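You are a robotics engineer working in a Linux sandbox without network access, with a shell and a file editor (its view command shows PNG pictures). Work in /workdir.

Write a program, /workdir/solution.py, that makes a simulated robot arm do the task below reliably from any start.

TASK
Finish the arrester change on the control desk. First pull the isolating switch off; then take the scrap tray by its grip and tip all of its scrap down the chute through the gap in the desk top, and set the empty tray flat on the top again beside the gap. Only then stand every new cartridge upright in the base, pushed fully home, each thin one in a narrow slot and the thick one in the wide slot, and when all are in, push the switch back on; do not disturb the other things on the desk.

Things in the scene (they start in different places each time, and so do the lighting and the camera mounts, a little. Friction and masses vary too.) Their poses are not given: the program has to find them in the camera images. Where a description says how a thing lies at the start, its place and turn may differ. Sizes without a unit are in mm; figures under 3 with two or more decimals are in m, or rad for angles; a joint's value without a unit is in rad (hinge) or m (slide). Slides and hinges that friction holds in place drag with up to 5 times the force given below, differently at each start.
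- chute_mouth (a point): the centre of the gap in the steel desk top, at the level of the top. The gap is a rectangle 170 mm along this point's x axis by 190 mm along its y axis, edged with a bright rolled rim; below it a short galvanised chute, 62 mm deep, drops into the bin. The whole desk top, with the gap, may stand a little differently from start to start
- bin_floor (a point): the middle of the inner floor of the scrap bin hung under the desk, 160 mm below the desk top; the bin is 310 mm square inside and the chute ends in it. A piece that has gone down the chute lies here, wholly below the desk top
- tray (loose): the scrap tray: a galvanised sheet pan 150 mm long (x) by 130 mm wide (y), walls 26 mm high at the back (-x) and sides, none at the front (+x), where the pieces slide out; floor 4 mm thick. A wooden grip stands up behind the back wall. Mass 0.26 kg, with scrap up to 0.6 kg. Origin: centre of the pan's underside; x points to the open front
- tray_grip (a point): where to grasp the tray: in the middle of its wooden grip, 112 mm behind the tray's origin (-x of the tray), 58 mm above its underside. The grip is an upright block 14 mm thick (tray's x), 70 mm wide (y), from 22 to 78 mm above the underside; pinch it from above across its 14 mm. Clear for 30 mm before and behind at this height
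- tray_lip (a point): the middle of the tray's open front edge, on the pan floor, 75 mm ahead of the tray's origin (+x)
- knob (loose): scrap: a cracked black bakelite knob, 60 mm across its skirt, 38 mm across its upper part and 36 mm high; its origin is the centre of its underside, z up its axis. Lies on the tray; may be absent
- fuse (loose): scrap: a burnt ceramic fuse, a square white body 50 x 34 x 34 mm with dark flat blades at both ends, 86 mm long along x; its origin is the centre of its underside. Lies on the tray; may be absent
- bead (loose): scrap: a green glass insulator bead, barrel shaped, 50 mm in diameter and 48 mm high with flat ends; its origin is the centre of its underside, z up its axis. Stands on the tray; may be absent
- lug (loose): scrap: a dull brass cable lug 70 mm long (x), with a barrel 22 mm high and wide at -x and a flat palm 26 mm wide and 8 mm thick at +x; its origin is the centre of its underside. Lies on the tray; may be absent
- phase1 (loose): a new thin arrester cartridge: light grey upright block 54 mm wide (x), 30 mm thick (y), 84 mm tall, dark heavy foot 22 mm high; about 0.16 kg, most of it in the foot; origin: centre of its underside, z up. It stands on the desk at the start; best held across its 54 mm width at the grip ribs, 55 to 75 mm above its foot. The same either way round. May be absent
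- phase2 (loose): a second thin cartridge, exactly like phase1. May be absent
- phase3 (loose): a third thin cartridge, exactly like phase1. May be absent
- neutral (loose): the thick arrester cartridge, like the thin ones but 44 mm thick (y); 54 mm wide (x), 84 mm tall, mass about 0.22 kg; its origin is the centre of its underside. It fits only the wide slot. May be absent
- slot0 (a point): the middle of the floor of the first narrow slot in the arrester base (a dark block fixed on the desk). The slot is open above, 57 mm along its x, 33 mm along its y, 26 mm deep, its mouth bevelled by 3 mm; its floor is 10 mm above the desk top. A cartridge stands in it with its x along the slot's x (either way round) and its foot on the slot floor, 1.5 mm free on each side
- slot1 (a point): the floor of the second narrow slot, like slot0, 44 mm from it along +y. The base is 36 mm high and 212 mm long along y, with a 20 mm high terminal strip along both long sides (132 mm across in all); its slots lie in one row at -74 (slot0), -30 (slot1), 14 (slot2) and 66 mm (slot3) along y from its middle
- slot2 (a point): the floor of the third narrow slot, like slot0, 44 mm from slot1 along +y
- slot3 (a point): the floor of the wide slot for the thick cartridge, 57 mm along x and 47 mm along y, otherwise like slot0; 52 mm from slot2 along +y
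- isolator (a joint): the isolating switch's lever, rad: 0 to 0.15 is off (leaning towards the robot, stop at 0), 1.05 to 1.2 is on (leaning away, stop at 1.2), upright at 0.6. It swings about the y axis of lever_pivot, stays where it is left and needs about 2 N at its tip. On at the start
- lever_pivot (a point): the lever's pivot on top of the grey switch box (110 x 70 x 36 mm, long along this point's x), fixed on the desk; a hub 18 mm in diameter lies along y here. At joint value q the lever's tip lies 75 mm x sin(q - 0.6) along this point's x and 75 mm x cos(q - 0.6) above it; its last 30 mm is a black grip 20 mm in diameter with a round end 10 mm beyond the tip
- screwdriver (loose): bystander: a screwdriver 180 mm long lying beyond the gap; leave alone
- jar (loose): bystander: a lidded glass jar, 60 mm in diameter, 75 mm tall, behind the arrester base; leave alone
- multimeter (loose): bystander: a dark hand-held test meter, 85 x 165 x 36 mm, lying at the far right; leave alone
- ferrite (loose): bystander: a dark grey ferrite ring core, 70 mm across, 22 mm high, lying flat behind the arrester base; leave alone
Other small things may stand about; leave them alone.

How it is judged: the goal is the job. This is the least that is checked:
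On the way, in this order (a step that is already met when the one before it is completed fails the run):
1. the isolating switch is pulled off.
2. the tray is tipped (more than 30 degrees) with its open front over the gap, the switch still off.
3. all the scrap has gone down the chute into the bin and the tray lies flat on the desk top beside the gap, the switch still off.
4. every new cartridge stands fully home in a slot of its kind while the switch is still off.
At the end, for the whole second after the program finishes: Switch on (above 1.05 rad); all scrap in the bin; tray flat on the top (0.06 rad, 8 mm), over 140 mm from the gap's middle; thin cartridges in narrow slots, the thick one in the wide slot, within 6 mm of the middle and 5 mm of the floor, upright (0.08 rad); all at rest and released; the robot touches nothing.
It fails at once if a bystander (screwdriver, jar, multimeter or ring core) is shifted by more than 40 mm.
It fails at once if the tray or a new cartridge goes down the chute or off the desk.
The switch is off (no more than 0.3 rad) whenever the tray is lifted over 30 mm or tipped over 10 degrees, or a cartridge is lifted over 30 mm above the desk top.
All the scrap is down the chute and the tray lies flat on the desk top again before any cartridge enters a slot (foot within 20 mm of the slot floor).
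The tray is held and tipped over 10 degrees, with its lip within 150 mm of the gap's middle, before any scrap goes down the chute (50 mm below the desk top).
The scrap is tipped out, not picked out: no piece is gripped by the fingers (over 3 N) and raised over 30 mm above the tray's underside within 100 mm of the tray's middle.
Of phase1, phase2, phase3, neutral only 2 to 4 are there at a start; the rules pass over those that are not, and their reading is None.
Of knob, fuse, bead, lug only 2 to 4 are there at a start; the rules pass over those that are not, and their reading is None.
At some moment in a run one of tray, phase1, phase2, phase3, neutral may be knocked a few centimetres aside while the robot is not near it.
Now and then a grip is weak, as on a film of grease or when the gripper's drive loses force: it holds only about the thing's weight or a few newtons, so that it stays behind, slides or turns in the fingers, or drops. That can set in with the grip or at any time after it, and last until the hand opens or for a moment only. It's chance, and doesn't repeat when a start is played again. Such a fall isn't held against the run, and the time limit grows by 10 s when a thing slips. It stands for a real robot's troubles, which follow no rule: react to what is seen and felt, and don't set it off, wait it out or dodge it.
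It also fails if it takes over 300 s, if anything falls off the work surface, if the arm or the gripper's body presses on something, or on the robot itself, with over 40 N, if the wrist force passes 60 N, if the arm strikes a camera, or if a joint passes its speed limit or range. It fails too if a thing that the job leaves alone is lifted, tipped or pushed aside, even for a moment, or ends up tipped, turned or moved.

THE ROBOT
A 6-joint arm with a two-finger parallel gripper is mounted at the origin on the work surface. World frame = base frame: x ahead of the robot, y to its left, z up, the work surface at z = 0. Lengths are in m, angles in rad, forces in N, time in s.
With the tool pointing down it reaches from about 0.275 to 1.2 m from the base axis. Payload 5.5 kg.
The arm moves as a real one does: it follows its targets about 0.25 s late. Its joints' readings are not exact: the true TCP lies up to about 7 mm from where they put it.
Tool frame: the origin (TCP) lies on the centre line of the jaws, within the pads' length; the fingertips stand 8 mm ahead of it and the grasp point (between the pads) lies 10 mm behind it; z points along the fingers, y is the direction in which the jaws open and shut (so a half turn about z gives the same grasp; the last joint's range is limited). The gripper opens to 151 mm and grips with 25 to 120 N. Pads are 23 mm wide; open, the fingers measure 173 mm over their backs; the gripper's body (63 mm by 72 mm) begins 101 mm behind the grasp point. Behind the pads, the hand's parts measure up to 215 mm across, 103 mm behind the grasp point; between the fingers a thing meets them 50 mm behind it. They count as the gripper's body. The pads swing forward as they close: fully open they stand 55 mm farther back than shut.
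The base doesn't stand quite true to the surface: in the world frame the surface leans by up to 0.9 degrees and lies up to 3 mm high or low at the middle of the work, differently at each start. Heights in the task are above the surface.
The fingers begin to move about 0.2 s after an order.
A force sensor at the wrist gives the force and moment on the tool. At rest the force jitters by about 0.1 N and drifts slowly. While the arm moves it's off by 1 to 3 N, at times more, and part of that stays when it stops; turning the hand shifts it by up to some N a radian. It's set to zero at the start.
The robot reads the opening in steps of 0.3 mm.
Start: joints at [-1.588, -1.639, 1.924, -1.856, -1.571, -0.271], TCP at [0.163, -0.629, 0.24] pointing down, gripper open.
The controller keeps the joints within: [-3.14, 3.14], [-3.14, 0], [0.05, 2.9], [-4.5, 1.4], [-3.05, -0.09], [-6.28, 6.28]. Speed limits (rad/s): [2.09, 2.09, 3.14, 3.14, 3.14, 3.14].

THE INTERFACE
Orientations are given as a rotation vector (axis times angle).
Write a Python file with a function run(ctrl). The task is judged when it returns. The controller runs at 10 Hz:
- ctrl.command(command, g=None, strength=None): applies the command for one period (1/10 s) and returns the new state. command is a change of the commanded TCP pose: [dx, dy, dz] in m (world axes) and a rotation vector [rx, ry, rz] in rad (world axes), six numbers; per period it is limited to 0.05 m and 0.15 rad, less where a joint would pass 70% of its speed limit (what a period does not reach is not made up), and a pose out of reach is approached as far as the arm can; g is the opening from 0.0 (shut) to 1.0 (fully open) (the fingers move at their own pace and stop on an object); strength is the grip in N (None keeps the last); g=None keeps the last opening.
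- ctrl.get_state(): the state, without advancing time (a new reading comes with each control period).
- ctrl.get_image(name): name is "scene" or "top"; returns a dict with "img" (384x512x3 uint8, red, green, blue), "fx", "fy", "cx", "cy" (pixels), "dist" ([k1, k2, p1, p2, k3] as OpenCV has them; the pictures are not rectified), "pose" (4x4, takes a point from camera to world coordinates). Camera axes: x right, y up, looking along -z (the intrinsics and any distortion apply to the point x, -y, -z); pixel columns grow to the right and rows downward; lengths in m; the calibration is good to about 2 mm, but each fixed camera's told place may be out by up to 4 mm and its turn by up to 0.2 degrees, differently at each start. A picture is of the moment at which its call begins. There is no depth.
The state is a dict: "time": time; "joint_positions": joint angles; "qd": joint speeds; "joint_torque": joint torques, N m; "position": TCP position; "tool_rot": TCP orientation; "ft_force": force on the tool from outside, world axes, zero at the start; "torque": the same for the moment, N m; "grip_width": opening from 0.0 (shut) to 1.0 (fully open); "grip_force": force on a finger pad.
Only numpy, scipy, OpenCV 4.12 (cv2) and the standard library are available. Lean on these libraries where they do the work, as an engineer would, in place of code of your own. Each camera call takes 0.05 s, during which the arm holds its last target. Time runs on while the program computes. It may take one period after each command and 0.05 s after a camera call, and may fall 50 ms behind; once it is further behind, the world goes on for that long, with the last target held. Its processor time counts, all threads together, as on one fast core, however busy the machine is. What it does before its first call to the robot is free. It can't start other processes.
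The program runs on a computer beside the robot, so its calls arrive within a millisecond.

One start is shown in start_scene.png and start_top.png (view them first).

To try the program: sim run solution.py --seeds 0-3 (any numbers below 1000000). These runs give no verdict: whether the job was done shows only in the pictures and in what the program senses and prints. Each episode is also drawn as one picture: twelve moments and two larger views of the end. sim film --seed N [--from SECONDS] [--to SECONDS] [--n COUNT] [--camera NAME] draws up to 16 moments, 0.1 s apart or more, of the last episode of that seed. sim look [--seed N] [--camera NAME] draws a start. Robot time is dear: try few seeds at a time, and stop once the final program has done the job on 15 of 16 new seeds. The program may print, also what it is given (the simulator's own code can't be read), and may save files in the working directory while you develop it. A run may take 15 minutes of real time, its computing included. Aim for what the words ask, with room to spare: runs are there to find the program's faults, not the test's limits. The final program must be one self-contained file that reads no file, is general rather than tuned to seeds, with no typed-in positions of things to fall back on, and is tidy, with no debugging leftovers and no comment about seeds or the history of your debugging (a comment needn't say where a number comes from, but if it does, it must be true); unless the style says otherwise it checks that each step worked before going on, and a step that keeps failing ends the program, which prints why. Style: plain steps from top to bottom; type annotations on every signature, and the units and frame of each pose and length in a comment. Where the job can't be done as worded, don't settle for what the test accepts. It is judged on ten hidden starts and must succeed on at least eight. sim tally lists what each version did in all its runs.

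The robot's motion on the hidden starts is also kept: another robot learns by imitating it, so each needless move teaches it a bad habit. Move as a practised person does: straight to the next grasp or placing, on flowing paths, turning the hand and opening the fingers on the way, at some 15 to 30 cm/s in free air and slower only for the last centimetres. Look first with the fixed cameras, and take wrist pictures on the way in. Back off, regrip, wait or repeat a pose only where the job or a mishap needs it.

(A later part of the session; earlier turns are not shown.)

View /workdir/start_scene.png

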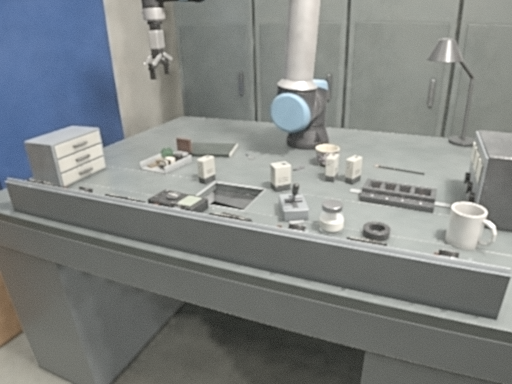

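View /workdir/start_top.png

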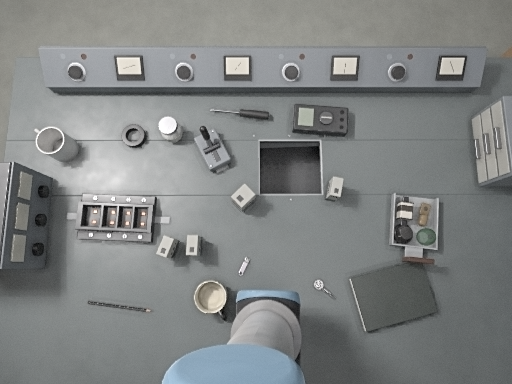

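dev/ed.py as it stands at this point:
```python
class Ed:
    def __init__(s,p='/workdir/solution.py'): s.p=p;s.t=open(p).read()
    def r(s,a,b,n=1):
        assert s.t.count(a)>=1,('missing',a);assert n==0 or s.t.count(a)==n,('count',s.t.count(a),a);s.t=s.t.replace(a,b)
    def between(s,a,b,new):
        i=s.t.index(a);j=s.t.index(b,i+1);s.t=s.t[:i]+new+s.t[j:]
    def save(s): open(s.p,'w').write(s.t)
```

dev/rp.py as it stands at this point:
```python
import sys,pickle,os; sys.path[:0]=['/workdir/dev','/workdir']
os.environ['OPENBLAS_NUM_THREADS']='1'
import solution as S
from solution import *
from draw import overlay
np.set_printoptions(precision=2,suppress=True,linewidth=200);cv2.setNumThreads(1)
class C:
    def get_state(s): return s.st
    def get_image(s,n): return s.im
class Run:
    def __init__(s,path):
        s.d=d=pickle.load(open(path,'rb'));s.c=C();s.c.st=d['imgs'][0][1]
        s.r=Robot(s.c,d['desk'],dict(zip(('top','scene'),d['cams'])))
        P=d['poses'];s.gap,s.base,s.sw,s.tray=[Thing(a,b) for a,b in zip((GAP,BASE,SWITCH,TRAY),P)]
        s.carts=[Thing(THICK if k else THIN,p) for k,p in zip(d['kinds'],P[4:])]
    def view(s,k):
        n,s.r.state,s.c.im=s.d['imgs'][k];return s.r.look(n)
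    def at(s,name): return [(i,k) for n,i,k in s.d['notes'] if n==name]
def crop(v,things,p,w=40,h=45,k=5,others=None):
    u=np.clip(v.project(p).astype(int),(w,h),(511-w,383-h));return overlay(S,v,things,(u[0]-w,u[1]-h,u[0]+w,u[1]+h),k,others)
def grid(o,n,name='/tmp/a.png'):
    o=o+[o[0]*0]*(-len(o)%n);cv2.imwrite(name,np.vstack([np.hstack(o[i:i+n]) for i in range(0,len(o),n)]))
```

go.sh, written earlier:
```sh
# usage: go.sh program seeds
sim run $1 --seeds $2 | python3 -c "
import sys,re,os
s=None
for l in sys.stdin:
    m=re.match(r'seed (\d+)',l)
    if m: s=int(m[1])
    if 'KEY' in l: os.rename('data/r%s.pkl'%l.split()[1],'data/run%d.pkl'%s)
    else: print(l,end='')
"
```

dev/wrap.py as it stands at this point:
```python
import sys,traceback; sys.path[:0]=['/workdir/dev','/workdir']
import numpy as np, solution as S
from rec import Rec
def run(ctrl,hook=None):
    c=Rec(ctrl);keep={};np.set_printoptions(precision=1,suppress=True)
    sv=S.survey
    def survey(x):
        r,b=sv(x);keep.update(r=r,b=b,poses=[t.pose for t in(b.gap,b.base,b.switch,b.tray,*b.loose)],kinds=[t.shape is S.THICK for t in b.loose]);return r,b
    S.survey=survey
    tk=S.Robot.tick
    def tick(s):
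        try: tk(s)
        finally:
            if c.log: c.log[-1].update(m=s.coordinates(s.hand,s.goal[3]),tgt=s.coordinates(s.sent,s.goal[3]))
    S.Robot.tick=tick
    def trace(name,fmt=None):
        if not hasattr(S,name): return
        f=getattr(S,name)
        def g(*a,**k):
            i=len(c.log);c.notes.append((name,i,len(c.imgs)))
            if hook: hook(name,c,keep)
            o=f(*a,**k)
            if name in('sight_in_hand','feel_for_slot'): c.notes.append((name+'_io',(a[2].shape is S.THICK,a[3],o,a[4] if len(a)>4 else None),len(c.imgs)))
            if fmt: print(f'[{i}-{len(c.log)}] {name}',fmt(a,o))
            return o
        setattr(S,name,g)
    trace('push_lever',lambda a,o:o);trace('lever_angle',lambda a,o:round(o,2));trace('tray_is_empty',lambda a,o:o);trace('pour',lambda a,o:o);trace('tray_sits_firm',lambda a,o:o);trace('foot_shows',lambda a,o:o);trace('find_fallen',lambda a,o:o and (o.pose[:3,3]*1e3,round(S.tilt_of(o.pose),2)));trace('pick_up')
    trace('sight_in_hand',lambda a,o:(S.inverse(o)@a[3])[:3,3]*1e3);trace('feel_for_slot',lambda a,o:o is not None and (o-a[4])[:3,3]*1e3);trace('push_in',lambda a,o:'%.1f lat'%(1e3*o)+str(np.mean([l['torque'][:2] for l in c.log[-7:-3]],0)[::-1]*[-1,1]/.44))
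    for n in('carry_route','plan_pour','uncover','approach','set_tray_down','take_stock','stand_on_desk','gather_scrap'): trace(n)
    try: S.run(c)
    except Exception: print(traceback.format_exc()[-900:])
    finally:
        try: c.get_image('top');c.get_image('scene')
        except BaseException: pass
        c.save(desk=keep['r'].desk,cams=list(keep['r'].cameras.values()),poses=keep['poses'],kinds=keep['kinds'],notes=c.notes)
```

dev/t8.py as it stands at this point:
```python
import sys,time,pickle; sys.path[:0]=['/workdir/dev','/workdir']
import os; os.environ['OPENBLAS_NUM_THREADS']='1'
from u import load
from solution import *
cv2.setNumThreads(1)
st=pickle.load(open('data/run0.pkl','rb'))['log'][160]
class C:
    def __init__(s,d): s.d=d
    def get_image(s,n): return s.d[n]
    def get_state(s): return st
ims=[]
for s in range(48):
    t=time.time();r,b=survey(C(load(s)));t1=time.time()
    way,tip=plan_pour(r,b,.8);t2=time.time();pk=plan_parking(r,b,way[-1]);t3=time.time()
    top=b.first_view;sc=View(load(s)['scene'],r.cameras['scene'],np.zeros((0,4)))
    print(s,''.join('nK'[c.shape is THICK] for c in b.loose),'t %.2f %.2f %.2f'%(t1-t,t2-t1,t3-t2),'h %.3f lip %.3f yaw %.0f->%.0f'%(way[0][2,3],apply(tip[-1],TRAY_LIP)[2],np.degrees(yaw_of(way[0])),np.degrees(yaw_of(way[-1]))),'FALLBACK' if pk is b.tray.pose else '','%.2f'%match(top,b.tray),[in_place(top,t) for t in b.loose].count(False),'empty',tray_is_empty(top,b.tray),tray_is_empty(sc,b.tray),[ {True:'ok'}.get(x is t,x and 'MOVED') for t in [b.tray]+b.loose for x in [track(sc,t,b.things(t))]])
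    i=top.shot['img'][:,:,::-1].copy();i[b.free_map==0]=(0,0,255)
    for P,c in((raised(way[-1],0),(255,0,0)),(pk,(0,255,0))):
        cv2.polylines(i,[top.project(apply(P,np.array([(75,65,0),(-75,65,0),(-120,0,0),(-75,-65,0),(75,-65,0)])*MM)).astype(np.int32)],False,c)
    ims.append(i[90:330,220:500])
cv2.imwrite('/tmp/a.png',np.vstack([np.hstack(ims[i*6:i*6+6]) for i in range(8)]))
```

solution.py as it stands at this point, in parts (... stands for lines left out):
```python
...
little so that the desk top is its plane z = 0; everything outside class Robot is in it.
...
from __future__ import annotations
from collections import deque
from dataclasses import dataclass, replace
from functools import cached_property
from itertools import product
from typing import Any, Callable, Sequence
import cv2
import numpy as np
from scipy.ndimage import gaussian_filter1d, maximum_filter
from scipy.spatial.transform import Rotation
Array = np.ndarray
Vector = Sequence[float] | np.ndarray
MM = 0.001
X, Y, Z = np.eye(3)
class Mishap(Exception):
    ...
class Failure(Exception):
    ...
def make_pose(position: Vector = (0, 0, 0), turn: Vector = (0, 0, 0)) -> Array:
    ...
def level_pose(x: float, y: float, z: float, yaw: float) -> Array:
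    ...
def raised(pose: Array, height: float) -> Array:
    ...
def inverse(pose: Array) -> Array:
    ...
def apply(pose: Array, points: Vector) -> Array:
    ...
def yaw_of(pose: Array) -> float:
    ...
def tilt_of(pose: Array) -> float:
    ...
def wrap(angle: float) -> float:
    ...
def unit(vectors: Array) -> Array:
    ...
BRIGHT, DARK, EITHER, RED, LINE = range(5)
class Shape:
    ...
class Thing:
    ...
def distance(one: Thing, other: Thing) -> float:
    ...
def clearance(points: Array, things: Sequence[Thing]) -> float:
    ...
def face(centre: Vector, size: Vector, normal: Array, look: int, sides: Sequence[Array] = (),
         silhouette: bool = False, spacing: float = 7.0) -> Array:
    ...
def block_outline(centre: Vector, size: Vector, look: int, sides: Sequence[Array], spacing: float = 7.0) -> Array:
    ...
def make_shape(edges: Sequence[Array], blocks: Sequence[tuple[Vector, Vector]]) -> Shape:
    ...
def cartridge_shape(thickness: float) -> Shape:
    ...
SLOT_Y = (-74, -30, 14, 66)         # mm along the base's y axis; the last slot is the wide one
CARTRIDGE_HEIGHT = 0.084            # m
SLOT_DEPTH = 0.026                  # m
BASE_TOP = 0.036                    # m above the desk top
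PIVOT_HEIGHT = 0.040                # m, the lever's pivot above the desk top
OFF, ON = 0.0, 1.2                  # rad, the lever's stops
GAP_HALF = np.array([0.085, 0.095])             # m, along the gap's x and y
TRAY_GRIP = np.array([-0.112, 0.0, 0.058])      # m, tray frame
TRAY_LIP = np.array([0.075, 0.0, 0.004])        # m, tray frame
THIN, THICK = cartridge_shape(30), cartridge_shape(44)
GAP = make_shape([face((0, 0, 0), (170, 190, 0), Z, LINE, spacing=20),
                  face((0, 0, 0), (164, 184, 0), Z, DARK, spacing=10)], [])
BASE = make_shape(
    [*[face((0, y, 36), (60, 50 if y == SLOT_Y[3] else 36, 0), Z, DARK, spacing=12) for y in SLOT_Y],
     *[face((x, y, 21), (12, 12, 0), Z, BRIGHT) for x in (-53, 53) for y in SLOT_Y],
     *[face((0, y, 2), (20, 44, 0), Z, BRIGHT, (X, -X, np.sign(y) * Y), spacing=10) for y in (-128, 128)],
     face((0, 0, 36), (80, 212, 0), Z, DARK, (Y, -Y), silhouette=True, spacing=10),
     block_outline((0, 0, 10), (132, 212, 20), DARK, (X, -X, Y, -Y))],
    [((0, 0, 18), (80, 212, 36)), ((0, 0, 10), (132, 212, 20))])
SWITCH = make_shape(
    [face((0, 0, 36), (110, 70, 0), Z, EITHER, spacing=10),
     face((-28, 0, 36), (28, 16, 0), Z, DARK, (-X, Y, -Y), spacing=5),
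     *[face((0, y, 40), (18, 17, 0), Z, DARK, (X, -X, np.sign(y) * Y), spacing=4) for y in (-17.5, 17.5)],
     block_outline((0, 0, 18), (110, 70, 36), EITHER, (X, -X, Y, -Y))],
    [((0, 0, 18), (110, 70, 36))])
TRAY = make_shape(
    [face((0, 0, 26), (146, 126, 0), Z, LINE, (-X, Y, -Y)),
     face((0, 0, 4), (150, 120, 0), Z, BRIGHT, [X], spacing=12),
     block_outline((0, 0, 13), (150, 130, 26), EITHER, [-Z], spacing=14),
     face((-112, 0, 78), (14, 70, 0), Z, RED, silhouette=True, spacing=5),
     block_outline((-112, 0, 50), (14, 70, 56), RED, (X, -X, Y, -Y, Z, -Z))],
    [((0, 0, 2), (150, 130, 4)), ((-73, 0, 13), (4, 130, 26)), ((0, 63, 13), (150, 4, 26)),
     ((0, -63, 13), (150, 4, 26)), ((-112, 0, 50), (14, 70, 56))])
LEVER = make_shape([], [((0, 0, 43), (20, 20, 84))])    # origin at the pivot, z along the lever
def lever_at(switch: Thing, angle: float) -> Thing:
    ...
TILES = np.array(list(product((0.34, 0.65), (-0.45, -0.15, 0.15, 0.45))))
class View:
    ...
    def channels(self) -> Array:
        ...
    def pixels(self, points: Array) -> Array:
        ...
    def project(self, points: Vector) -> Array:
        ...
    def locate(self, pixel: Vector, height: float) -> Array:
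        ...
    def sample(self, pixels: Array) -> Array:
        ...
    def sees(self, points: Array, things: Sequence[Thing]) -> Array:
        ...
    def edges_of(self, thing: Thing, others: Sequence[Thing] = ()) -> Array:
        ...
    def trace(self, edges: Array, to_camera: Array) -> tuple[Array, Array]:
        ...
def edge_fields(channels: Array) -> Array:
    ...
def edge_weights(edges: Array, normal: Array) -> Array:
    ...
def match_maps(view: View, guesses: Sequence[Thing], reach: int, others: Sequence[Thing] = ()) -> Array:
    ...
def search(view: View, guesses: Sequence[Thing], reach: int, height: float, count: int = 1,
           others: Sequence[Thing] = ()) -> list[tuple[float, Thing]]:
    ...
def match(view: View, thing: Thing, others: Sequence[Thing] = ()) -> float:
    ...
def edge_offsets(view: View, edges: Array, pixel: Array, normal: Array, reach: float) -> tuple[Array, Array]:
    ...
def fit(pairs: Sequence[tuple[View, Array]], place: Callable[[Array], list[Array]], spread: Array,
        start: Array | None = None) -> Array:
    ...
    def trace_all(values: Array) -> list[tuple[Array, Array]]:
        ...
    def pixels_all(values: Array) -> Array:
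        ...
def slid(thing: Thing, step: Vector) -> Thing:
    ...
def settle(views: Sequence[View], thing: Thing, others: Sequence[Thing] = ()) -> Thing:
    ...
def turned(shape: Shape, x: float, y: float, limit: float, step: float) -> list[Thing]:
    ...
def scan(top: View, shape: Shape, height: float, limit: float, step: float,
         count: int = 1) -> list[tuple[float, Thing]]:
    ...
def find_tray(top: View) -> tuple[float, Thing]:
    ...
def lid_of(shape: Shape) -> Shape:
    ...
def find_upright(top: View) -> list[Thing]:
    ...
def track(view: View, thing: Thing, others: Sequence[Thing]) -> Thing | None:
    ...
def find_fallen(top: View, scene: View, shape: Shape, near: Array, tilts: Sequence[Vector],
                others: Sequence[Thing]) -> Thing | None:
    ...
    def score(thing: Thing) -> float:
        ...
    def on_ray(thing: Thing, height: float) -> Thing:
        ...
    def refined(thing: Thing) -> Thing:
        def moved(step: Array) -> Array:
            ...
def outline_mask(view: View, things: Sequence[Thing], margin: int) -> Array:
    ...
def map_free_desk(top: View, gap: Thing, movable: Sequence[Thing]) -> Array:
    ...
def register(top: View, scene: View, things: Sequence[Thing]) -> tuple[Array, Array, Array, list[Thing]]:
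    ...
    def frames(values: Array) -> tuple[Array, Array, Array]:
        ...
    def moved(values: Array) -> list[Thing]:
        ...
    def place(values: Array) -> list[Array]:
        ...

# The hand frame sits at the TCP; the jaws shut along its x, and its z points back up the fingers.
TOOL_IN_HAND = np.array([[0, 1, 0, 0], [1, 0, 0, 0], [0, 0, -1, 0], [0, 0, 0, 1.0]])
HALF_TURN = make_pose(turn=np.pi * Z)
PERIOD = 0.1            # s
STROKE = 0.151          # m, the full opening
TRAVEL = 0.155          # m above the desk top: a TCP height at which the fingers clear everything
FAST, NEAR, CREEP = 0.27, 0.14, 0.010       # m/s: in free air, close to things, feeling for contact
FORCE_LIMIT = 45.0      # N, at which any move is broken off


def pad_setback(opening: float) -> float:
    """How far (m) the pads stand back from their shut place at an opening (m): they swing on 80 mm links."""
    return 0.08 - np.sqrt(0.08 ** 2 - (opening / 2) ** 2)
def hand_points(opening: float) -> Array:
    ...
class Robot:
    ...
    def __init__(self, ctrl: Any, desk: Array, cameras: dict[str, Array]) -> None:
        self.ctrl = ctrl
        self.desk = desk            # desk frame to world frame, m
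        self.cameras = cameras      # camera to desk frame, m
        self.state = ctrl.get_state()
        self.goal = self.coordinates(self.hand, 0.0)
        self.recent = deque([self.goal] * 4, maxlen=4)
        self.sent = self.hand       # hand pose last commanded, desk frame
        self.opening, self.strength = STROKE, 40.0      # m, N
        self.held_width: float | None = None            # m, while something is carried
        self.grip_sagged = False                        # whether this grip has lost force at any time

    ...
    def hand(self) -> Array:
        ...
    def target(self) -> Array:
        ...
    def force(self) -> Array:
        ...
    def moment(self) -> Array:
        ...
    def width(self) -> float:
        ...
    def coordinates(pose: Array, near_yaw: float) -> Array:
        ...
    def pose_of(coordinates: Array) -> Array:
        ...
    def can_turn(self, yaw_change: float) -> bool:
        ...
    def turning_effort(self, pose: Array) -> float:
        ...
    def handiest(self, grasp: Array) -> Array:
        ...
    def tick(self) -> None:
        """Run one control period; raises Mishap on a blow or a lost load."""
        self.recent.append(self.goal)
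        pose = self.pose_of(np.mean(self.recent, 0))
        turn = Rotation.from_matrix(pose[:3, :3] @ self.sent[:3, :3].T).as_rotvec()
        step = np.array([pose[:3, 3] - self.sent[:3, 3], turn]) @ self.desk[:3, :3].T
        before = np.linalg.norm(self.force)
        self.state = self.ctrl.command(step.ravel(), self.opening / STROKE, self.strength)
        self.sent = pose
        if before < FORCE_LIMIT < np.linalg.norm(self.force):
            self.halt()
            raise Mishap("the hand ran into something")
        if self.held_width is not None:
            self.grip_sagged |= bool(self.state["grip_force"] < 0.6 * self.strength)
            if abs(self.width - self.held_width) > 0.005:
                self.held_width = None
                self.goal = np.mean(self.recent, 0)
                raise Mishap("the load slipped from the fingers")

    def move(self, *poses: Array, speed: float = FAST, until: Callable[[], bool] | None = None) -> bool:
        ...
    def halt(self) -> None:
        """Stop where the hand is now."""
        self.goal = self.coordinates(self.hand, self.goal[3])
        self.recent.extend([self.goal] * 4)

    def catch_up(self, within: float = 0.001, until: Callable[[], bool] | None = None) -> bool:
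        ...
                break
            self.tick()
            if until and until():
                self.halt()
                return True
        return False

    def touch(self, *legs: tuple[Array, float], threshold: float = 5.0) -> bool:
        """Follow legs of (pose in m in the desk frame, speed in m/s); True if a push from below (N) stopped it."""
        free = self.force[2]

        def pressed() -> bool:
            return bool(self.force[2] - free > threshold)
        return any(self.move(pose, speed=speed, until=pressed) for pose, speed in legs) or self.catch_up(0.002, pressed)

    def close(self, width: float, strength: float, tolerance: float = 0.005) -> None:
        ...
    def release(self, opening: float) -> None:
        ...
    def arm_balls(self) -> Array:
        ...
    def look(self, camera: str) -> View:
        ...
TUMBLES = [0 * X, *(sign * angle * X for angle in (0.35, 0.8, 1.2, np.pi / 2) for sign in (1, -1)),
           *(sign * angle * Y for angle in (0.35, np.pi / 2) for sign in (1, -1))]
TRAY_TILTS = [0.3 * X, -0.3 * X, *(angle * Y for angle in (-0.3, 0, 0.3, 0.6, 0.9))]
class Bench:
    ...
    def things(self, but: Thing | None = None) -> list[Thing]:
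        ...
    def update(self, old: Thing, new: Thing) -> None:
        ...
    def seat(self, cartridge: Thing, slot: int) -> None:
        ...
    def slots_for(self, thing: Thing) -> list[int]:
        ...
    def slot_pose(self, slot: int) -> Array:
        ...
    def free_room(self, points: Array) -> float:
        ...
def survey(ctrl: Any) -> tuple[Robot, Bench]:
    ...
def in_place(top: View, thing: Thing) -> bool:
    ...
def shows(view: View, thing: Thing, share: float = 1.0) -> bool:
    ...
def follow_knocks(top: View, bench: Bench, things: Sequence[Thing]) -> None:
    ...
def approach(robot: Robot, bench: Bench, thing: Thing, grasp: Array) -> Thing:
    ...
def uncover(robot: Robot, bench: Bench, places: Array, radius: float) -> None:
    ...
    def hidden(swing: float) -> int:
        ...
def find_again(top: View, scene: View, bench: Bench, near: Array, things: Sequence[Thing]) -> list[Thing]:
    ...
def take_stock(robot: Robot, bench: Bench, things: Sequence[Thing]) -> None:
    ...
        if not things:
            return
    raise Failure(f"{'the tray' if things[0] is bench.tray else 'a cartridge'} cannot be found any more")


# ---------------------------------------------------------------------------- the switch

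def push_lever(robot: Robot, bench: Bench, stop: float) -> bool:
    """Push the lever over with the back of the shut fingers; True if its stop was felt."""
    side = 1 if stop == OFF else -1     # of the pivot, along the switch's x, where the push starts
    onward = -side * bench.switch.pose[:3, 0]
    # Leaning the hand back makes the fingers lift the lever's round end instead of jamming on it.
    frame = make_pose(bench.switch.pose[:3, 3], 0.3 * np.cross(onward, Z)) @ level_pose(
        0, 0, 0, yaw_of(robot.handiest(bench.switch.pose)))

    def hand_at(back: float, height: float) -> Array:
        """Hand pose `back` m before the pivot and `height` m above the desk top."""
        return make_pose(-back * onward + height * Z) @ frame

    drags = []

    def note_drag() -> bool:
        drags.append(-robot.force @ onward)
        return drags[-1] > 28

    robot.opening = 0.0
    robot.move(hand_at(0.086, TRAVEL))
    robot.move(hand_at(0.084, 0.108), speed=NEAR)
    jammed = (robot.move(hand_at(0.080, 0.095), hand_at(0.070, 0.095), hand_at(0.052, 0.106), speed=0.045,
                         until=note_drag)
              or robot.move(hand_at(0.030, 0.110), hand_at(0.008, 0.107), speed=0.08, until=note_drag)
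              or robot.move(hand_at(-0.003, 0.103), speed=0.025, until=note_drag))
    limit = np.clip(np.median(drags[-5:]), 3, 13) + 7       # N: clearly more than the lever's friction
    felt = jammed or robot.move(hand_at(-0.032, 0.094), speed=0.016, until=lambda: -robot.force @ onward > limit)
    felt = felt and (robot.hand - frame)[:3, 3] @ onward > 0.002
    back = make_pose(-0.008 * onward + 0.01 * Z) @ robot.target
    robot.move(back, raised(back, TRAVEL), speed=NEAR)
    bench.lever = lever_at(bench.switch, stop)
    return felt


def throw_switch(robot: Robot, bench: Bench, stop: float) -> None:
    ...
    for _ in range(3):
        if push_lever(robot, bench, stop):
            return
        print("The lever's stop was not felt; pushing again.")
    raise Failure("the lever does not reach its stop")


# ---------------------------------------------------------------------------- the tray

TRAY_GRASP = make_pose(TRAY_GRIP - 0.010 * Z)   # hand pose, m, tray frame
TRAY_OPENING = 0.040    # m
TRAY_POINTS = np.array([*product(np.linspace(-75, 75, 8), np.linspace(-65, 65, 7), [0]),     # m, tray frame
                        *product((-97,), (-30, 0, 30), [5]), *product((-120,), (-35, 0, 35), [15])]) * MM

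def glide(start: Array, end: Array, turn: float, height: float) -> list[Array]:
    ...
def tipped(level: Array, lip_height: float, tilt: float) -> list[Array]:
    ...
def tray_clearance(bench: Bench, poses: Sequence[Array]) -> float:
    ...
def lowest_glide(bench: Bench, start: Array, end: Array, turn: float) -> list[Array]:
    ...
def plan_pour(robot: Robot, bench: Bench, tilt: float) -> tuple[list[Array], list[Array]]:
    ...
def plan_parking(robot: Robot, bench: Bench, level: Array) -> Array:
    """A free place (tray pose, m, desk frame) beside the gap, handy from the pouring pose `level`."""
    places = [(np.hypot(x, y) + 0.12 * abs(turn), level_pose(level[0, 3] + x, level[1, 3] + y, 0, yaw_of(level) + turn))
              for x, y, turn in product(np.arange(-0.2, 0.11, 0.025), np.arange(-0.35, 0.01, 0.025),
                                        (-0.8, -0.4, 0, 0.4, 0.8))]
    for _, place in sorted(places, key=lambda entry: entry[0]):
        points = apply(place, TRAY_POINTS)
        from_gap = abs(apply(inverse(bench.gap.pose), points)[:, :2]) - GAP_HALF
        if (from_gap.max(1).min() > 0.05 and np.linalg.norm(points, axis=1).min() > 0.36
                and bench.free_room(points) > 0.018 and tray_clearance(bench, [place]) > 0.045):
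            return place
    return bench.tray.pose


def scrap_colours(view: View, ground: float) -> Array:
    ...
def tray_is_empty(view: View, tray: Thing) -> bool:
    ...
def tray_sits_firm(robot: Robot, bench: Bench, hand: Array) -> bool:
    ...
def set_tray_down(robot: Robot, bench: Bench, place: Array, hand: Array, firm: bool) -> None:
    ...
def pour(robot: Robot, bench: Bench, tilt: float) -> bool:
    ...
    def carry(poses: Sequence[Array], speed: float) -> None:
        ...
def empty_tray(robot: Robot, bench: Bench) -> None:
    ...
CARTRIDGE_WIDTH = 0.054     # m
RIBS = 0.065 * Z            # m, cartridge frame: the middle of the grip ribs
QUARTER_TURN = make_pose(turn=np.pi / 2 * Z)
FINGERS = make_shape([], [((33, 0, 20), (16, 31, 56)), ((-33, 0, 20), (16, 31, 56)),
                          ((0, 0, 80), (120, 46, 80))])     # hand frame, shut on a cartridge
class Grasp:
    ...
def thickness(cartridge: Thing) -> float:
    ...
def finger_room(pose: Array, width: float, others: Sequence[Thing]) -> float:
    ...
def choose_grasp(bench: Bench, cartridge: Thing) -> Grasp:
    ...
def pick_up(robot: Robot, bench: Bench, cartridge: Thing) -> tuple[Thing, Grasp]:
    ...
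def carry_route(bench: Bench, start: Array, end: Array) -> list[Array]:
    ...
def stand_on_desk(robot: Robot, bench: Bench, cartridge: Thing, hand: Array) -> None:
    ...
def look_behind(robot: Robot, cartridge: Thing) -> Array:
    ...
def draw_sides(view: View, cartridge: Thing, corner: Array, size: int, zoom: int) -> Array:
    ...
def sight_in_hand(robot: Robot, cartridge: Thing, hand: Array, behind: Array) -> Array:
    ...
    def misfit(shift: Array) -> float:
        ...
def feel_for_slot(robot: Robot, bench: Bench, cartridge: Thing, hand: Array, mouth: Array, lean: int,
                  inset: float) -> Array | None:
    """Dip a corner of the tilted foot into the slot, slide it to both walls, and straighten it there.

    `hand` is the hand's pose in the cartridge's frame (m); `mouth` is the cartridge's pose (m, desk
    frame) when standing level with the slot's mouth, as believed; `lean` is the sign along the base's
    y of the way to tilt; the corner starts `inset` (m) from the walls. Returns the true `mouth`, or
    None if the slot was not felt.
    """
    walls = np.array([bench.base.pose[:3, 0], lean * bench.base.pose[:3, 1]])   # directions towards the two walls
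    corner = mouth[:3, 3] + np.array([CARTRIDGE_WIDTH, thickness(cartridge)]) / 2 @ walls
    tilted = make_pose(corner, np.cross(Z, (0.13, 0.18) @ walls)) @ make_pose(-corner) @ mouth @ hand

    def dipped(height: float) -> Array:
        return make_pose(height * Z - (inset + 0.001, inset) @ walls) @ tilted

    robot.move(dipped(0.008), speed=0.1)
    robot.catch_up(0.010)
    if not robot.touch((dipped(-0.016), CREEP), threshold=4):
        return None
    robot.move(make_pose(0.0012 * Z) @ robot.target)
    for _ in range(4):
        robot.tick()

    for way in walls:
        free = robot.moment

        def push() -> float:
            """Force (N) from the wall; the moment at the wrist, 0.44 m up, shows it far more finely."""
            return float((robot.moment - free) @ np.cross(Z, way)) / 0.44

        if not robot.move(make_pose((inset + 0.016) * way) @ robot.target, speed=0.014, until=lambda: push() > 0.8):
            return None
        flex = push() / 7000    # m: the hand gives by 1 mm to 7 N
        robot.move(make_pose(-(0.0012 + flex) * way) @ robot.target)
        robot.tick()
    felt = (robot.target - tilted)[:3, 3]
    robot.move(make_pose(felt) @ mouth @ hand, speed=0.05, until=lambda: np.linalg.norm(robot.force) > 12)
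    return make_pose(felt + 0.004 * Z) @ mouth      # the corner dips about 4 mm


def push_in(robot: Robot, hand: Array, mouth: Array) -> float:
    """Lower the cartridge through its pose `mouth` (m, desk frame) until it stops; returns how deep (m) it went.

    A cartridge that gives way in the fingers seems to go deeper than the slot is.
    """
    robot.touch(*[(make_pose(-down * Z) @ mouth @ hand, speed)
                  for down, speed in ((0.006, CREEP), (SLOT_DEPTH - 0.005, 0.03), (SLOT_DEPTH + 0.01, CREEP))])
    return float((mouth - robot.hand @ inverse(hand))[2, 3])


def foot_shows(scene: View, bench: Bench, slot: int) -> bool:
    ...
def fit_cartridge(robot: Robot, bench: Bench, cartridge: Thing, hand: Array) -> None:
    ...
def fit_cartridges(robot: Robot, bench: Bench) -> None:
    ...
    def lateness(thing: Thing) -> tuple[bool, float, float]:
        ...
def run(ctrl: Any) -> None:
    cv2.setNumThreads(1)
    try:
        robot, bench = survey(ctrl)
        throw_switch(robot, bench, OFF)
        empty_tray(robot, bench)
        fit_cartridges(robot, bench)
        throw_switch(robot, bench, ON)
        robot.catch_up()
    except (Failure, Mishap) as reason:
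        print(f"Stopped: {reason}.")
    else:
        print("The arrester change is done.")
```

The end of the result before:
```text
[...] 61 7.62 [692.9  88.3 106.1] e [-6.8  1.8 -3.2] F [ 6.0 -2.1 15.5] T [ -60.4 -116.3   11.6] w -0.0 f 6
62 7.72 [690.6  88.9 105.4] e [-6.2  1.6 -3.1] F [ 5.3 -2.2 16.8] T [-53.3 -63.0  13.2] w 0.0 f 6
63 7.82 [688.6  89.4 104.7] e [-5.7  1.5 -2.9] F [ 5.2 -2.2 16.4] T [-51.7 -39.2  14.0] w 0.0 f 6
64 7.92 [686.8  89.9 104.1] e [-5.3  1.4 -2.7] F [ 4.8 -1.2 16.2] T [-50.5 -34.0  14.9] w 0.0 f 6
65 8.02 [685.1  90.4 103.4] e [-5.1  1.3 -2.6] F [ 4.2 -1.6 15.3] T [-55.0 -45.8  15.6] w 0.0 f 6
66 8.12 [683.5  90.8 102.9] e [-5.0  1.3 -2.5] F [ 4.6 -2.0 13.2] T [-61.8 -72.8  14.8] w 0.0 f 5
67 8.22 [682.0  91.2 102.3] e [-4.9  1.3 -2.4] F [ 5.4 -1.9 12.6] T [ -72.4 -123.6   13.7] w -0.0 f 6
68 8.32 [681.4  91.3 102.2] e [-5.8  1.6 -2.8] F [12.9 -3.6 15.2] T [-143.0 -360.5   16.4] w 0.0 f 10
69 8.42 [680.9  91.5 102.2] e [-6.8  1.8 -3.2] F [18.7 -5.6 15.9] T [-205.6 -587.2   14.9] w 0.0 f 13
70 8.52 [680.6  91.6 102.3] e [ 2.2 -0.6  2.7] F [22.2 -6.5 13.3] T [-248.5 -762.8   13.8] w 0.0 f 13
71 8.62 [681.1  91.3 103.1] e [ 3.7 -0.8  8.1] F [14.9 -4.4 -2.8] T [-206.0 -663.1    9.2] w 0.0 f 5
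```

```bash
cd /workdir && python3 - <<'E'
import sys; sys.path.insert(0,'dev')
from ed import Ed
e=Ed()
e.between('def push_lever','    side = 1 if stop','''def push_lever(robot: Robot, bench: Bench, stop: float, creep_from: float, creep: float) -> float | None:
    """Push the lever over with the back of the shut fingers, at `creep` m/s from `creep_from` m past the pivot.

    Returns how far (m) past the pivot the hand felt the lever's stop, or None if it felt none.
    """
''')
e.between('    def hand_at(back','# ---------------------------------------------------------------------------- the tray','''    def hand_at(past: float) -> Array:
        """Hand pose (m, desk frame) on the stroke, `past` m beyond the pivot."""
        return make_pose(past * onward + np.interp(past, *LEVER_STROKE.T) * Z) @ frame

    def stroke(start: float, end: float) -> list[Array]:
        return [hand_at(past) for past in np.linspace(start, end, 7)[1:]]

    drags: list[float] = []     # N, against the push

    def jammed() -> bool:
        drags.append(-robot.force @ onward)
        return drags[-1] > 28

    def stopped() -> bool:
        return jammed() or drags[-1] > min(drags[-9:]) + 5 and (robot.hand - frame)[:3, 3] @ onward > 0.002

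    robot.opening = 0.0
    robot.move(raised(hand_at(-0.086), TRAVEL))
    robot.move(hand_at(-0.084), speed=NEAR)
    felt = (robot.move(*stroke(-0.084, -0.052), speed=0.045, until=jammed)
            or robot.move(*stroke(-0.052, -0.008), speed=0.08, until=jammed)
            or robot.move(*stroke(-0.008, creep_from), speed=0.025, until=stopped)
            or robot.move(*stroke(creep_from, 0.032), speed=creep, until=stopped))
    past = float((robot.hand - frame)[:3, 3] @ onward)
    back = make_pose(-0.008 * onward + 0.01 * Z) @ robot.target
    robot.move(back, raised(back, TRAVEL), speed=NEAR)
    bench.lever = lever_at(bench.switch, stop)
    return past if felt and past > 0.002 else None


def throw_switch(robot: Robot, bench: Bench, stop: float, creep_from: float, creep: float) -> float:
    """Set the switch to OFF or ON; the other arguments and the result are those of push_lever."""
    for _ in range(3):
        past = push_lever(robot, bench, stop, creep_from, creep)
        if past is not None:
            return past
        print("The lever's stop was not felt; pushing again.")
    raise Failure("the lever does not reach its stop")


''')
e.r('''def push_lever(''','''# m: how far past the pivot the hand is on its stroke, and how high above the desk top
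LEVER_STROKE = np.array([(-84, 108), (-80, 95), (-70, 95), (-52, 106), (-30, 110), (-8, 107), (3, 103), (32, 94)]) * MM
LEVER_SPAN = 0.026      # m, how far past the pivot the hand meets the two stops, added together


def push_lever(''')
e.r("        throw_switch(robot, bench, OFF)","        past = throw_switch(robot, bench, OFF, 0.003, 0.015)")
e.r("        throw_switch(robot, bench, ON)","        throw_switch(robot, bench, ON, LEVER_SPAN - past - 0.003, 0.006)    # the arm is stiffer this way")
e.r("0.27, 0.14, 0.010 ","0.27, 0.14, 0.007 ")
e.r('''        if before < FORCE_LIMIT < np.linalg.norm(self.force):''','''        self.braking = max(self.braking - 1, 0)
        if before < FORCE_LIMIT < np.linalg.norm(self.force) and not self.braking:''')
e.r('''        self.recent.extend([self.goal] * 4)
''','''        self.recent.extend([self.goal] * 4)
        self.braking = 3
''')
e.r('''        self.opening, self.strength = STROKE, 40.0 ''','''        self.braking = 0            # periods for which the force may still grow after a halt
        self.opening, self.strength = STROKE, 40.0 ''')
e.r("threshold: float = 5.0","threshold: float = 4.0")
e.r("(dipped(-0.016), CREEP), threshold=4)","(dipped(-0.016), 0.010))")
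e.r("((0.006, CREEP), (SLOT_DEPTH - 0.005, 0.03),","((0.005, CREEP), (SLOT_DEPTH - 0.006, 0.03),")
e.r("return make_pose(felt + 0.004 * Z) @ mouth      # the corner dips about 4 mm","return make_pose(felt + 0.005 * Z) @ mouth      # the corner dips about 5 mm")
e.r('''        if (from_gap.max(1).min() > 0.05 and np.linalg.norm(points, axis=1).min() > 0.36''','''        if (from_gap.max(1).min() > 0.075 and np.linalg.norm(points, axis=1).min() > 0.36''')
e.save()
e=Ed('dev/wrap.py')
e.r("if name in('sight_in_hand','feel_for_slot'): c.notes","if name=='sight_in_hand': c.notes.append((name+'_io',(a[1].shape is S.THICK,a[2],o,None),len(c.imgs)))\n            if name=='feel_for_slot': c.notes")
e.r("(S.inverse(o)@a[3])[:3,3]","(S.inverse(o)@a[2])[:3,3]")
e.r("trace('push_lever',lambda a,o:o)","trace('push_lever',lambda a,o:o and round(o*1e3,1))")
e.save()
E
cat > dev/wrapprobe.py <<'E'
import sys; sys.path[:0]=['/workdir/dev','/workdir']
import wrap, solution as S, numpy as np
def run(ctrl):
    f=S.fit_cartridge;B={}
    def g(robot,bench,*a):
        B['b']=bench;bench.slot_error=None;return f(robot,bench,*a)
    S.fit_cartridge=g
    p=S.push_in
    def push(robot,hand,mouth):
        d=p(robot,hand,mouth)
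        if d>.02:
            mid=S.make_pose(-.016*S.Z)@mouth@hand
            robot.move(mid,speed=.02);robot.catch_up(.0005)
            out=[]
            for ax in B['b'].base.pose[:3,:2].T:
                rec=[]
                def m(): 
                    rec.append(((robot.hand-mid)[:3,3]@ax*1e3,robot.moment@np.cross(S.Z,ax)/.44));return rec[-1][1]
                m0=m()
                robot.move(S.make_pose(.006*ax)@mid,speed=.003,until=lambda:m()-m0>4);rec.clear()
                robot.move(S.make_pose(-.006*ax)@mid,speed=.003,until=lambda:m()-m0<-6)
                out.append(' '.join('%.1f:%.1f'%r for r in rec[2:]))
                robot.move(mid,speed=.01);robot.catch_up(.0003)
            print('  X',out[0]);print('  Y',out[1])
            robot.touch((S.make_pose(-.036*S.Z)@mouth@hand,.007))
        return d
    S.push_in=push
    wrap.run(ctrl)
E
sed -n 1,40p dev/x3.py; python3 dev/t8.py 2>&1 | tail -5;  time bash dev/go.sh dev/wrapprobe.py 8-9
```

```text
import sys; sys.path.insert(0,'/workdir/dev')
from p1_vision import *
from rec import Rec
C=np.array([[0,1,0],[1,0,0],[0,0,-1.]])
class Arm:
    def __init__(s,c,desk):
        s.c=c;s.desk=desk;s.st=c.get_state();s.goal=s.meas();s.sent=s.world(s.goal);s.q=deque([s.goal]*4,4);s.g=1;s.f=60
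    def meas(s):
        T=inverse(s.desk)@make_pose(s.st['position'],s.st['tool_rot'])
        return np.r_[T[:3,3],Rotation.from_matrix(T[:3,:3]@C.T).as_euler('ZYX')]
    def world(s,v):
        T=np.eye(4);T[:3,:3]=Rotation.from_euler('ZYX',v[3:]).as_matrix()@C;T[:3,3]=v[:3];return s.desk@T
    def tick(s):
        s.q.append(s.goal);T=s.world(np.mean(s.q,0))
        s.st=s.c.command(np.r_[T[:3,3]-s.sent[:3,3],Rotation.from_matrix(T[:3,:3]@s.sent[:3,:3].T).as_rotvec()],s.g,s.f);s.sent=T
        s.c.log[-1].update(tgt=np.mean(s.q,0),m=s.meas())
    def go(s,v,sp=.25,until=None):
        v=np.array(v,float);a=s.goal;n=max(1,int(np.ceil(10*max(np.linalg.norm((v-a)[:3])/sp,np.linalg.norm((v-a)[3:])/(4*sp+.2)))))
        for i in range(n):
            s.goal=a+(v-a)*(i+1)/n;s.tick()
            if until and until():
                s.goal=np.r_[s.meas()[:3],s.goal[3:]];s.q.extend([s.goal]*4);return True
    def wait(s,n=8):
        for i in range(n): s.tick()
    def near(s,y,per=np.pi): return y+per*round((s.goal[3]-y)/per)
    def snap(s):
        for n in('top','scene'): s.c.get_image(n)
def run(ctrl):
    c=Rec(ctrl)
    top,scene=[View(d,d['pose'],np.zeros((0,4))) for d in map(c.get_image,('top','scene'))]
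    th=[settle([top],scan(top,*a)[0][1]) for a in((GAP,0,6,2),(BASE,.028,30,3),(SWITCH,.036,42,6))]+[settle([top],find_tray(top)[1])]
    th+=find_cartridges(top,th[3])
    desk,ca,cb,th=register(top,scene,th)
    gap,base,sw,tray,*carts=th
    a=Arm(c,desk);print('t',a.st['time']);mark=lambda m:print(m,len(c.log),'%.1f'%a.st['time'])
    try:
        y=a.near(yaw_of(sw.pose));P=lambda x,z:[*apply(sw.pose,(x,0,z)),y,0,0]
        a.g=0;a.go(P(.076,.15));a.go(P(.076,.098),.15);a.wait(3);a.go(P(.02,.11),.07);a.go(P(-.005,.105),.07);f0=np.zeros(3)
        a.go(P(-.03,.098),.02,lambda:np.linalg.norm(a.st['ft_force']-f0)>18);mark('off');a.go(P(0,.16))
        def pick(k):
43 nn t 1.51 0.01 0.01 h 0.060 lip 0.020 yaw 62->90  0.78 0 empty False False ['ok', 'ok', 'ok']
44 Kn t 1.68 0.01 0.01 h 0.105 lip 0.020 yaw 105->90  0.89 0 empty False False ['ok', 'ok', 'ok']
45 nnKn t 1.45 0.01 0.01 h 0.060 lip 0.020 yaw -65->90  0.83 0 empty False True ['ok', 'ok', 'ok', 'ok', 'ok']
46 nK t 1.45 0.01 0.01 h 0.060 lip 0.020 yaw -23->90  0.79 0 empty False True ['ok', 'ok', 'ok']
47 nnn t 1.56 0.01 0.01 h 0.060 lip 0.020 yaw -19->90  0.81 0 empty False True ['ok', 'ok', 'ok', 'ok']
seed 8: ran (107.62 s, 2.87 s of it while the program computed)
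  peaks (forces smoothed over 0.04 s; joint_speed as a share of its limit): {'wrist_N': 20.4, 'joint_speed': 0.43}
  printed:
    [0-75] push_lever 12.3
    [133-133] tray_sits_firm True
    [151-151] tray_sits_firm True
    [192-192] tray_is_empty True
    [75-192] pour True
    Mishap: a thing is not seen where it was.
    [227-227] find_fallen (array([422.6, -20.1,  -1.4]), 0.07)
    [282-282] sight_in_hand [-0.   5.3 -0.4]
    [282-339] feel_for_slot [0.4 3.4 1.9]
      X 3.1:0.8 3.1:-0.2 2.8:-0.1 2.5:-0.1 2.2:-0.1 1.9:-0.1 1.6:-0.1 1.3:-0.1 1.0:-0.1 0.7:-0.1 0.4:-0.1 0.2:-1.2 0.1:-2.6 0.0:-4.0 -0.0:-5.5 -0.1:-7.0 -0.2:-8.4
      Y 0.5:3.4 0.4:1.7 0.2:0.3 0.1:-0.3 -0.2:-0.3 -0.5:-0.3 -0.8:-0.3 -1.1:-0.3 -1.3:-0.3 -1.7:-0.3 -1.9:-0.3 -2.2:-0.3 -2.5:-0.3 -2.7:-1.8 -2.9:-3.5 -3.0:-5.1 -3.1:-6.7
    [339-466] push_in 26.1 lat[1.7 0.1]
    [475-475] foot_shows False
    [528-528] sight_in_hand [ 0.  -2.8 -0.3]
    [528-585] feel_for_slot [0.6 3.  1.9]
      X 3.0:0.2 2.9:-0.1 2.7:-0.1 2.4:-0.1 2.1:-0.1 1.8:-0.1 1.5:-0.1 1.2:-0.1 0.9:-0.1 0.6:-0.1 0.3:-0.1 0.2:-1.6 0.1:-3.0 -0.0:-4.5 -0.1:-5.9 -0.1:-7.4 -0.2:-8.9
      Y 0.5:3.7 0.4:2.0 0.2:0.5 0.1:-0.4 -0.2:-0.4 -0.5:-0.4 -0.7:-0.4 -1.0:-0.4 -1.3:-0.4 -1.6:-0.4 -1.9:-0.4 -2.2:-0.4 -2.5:-1.0 -2.7:-2.5 -2.8:-4.0 -2.9:-5.4 -3.1:-7.0
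    [585-712] push_in 26.2 lat[1.9 0.1]
    [721-721] foot_shows False
    [768-768] sight_in_hand [0.  0.7 0. ]
    [768-826] feel_for_slot [0.5 2.7 1.9]
      X 3.2:0.6 3.1:-0.1 2.8:-0.1 2.5:-0.1 2.2:-0.1 1.9:-0.1 1.6:-0.1 1.3:-0.1 1.0:-0.1 0.7:-0.1 0.5:-0.1 0.1:-1.1 0.1:-2.4 -0.0:-3.9 -0.1:-5.4 -0.1:-6.8 -0.2:-8.3
      Y 0.3:3.1 0.2:1.3 0.1:-0.2 -0.2:-0.3 -0.4:-0.3 -0.7:-0.3 -1.0:-0.3 -1.3:-0.3 -1.6:-0.3 -1.9:-0.3 -2.2:-0.3 -2.5:-0.3 -2.8:-0.4 -3.0:-2.3 -3.1:-4.0 -3.2:-5.8 -3.3:-7.6
    [826-954] push_in 26.5 lat[1.6 0.1]
    [963-963] foot_shows False
    [963-1012] push_lever 14.5
    The arrester change is done.
seed 9: ran (80.24 s, 1.19 s of it while the program computed)
  peaks (forces smoothed over 0.04 s; joint_speed as a share of its limit): {'wrist_N': 28.54, 'joint_speed': 0.31}
  printed:
    [0-80] push_lever 16.0
    [134-134] tray_sits_firm True
    [152-152] tray_sits_firm True
    [193-193] tray_is_empty True
    [80-193] pour True
    [260-260] sight_in_hand [-0.   6.8  0. ]
    [260-324] feel_for_slot [-3.1 -2.5 -3.5]
      X 0.7:-1.9 0.6:-2.8 0.5:-3.9 0.5:-5.3 0.4:-6.7 0.4:-8.1 0.3:-9.5 0.2:-11.0 0.1:-12.4
      Y -0.1:3.2 -0.2:1.3 -0.3:-0.3 -0.5:-0.6 -0.7:-0.6 -1.0:-0.6 -1.3:-0.6 -1.6:-0.7 -1.9:-0.7 -2.2:-0.7 -2.5:-0.7 -2.8:-0.7 -3.1:-0.8 -3.3:-2.2 -3.4:-3.9 -3.5:-5.7
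    [324-442] push_in 23.9 lat[ 4.3 -0.3]
    [451-451] foot_shows False
    [508-508] sight_in_hand [ 0.   1.7 -0.9]
    [508-569] feel_for_slot [-2.4 -2.3 -0.1]
      X 3.2:0.1 3.0:-0.1 2.8:-0.1 2.5:-0.2 2.2:-0.1 1.9:-0.1 1.6:-0.1 1.3:-0.1 1.0:-0.1 0.7:-0.1 0.4:-0.1 0.2:-1.4 0.1:-2.8 0.0:-4.3 -0.0:-5.8 -0.1:-7.3 -0.2:-8.7
      Y 0.5:3.9 0.4:2.3 0.3:0.9 0.1:-0.3 -0.1:-0.3 -0.4:-0.3 -0.7:-0.3 -1.0:-0.3 -1.3:-0.3 -1.6:-0.3 -1.9:-0.3 -2.2:-0.3 -2.5:-0.3 -2.7:-2.1 -2.8:-3.8 -2.9:-5.6 -3.1:-7.3
    [569-695] push_in 26.3 lat[1.8 0.3]
    [704-704] foot_shows False
    [704-759] push_lever 14.0
    The arrester change is done.
seed 8 drawn, picture: /workdir/pics/film_70_8.png
seed 9 drawn, picture: /workdir/pics/film_70_9.png
2 run

real	3m8.419s
user	0m0.041s
sys	0m0.036s
```

```bash
cd /workdir && cp data/run[89].pkl data/b2/ && python3 - <<'E'
import sys; sys.path.insert(0,'dev')
from ed import Ed
e=Ed()
e.r('''    felt = (robot.target - tilted)[:3, 3]
''','''    felt = (robot.target - tilted)[:3, 3] + (0.0017, 0.0012) @ walls    # straightening draws it off the walls
''')
e.save()
E
cat > dev/t16.py <<'E'
from rp import *
R=Run('data/b2/run8.pkl');print([c.pose[:3,3]*1e3 for c in R.carts])
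E
python3 dev/t16.py
cat > dev/dropdata.py <<'E'
import sys; sys.path[:0]=['/workdir/dev','/workdir']
import wrap, solution as S, numpy as np
from solution import *
def run(ctrl):
    S.empty_tray=lambda r,b:None
    def fits(robot,bench):
        rng=np.random.default_rng(int(bench.base.pose[0,3]*1e6));c=robot.ctrl;n=0
        for cart in sorted(bench.loose,key=lambda t:-t.pose[1,3]):
            try: cart,g=pick_up(robot,bench,cart)
            except Mishap as m: print(m);robot.release(.08);robot.move(raised(robot.target,.2));continue
            hand=inverse(cart.pose)@g.pose
            slot=[3,0,0,0][n] if cart.shape is THICK else [2,0,1,1][n]
            seen=raised(bench.slot_pose(slot),BASE_TOP);seen=min(seen,seen@HALF_TURN,key=lambda p:robot.turning_effort(p@hand))
            if n==0: p=seen@make_pose((rng.uniform(-.008,.008),rng.choice([-1,1])*rng.uniform(.005,.012),.015))
            elif n==1: p=seen@make_pose((rng.choice([-1,1])*rng.uniform(.02,.045),rng.uniform(-.02,.01),.07),rng.uniform(-.5,.5)*Z)
            else: p=raised(cart.pose,.05)@make_pose(turn=.85*rng.choice([-1,1])*(X if n==2 else Y))
            try:
                robot.move(raised(cart.pose,.135)@hand);robot.move(raised(p,.135)@hand);robot.move(p@hand,speed=.1);robot.catch_up(.003)
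            except Mishap as m: print(m)
            near=robot.hand[:3,3];robot.release(.11);robot.tick();robot.tick();robot.tick()
            robot.move(robot.target@make_pose(.05*Z));robot.move(level_pose(*robot.goal[:2],.22,robot.goal[3]));robot.catch_up(.05)
            S.uncover(robot,bench,np.array([near]),.15);robot.look('top');robot.look('scene')
            c.notes.append(('drop',(cart.shape is THICK,near,cart.pose),len(c.imgs)));bench.loose.remove(cart);n+=1
        raise Failure('data')
    S.fit_cartridges=fits
    wrap.run(ctrl)
E
python3 - <<'E'
import pickle
E
python3 dev/t8.py 2>&1 | awk '{print $1,$2}' | tr '\n' ';'
```

```text
[array([417.02, -85.52,   0.  ]), array([504.32, 114.01,   0.  ]), array([428.2 , 206.19,   0.  ])]
0 nn;1 nnKn;2 nnn;3 nnnK;4 nn;5 nnnK;6 nnKn;7 nnK;8 nnn;9 nK;10 nK;11 nK;12 nn;13 nK;14 nn;15 nK;16 nn;17 nK;18 nnKn;19 Knn;20 nK;21 nnn;22 nnK;23 Knn;24 nnK;25 Kn;26 nnnK;27 nnnK;28 nn;29 nnKn;30 nKn;31 Kn;32 nnKn;33 nnKn;34 nK;35 nnK;36 nnn;37 nK;38 nn;39 Knnn;40 nnK;41 Kn;42 nnnK;43 nn;44 Kn;45 nnKn;46 nK;47 nnn;
```

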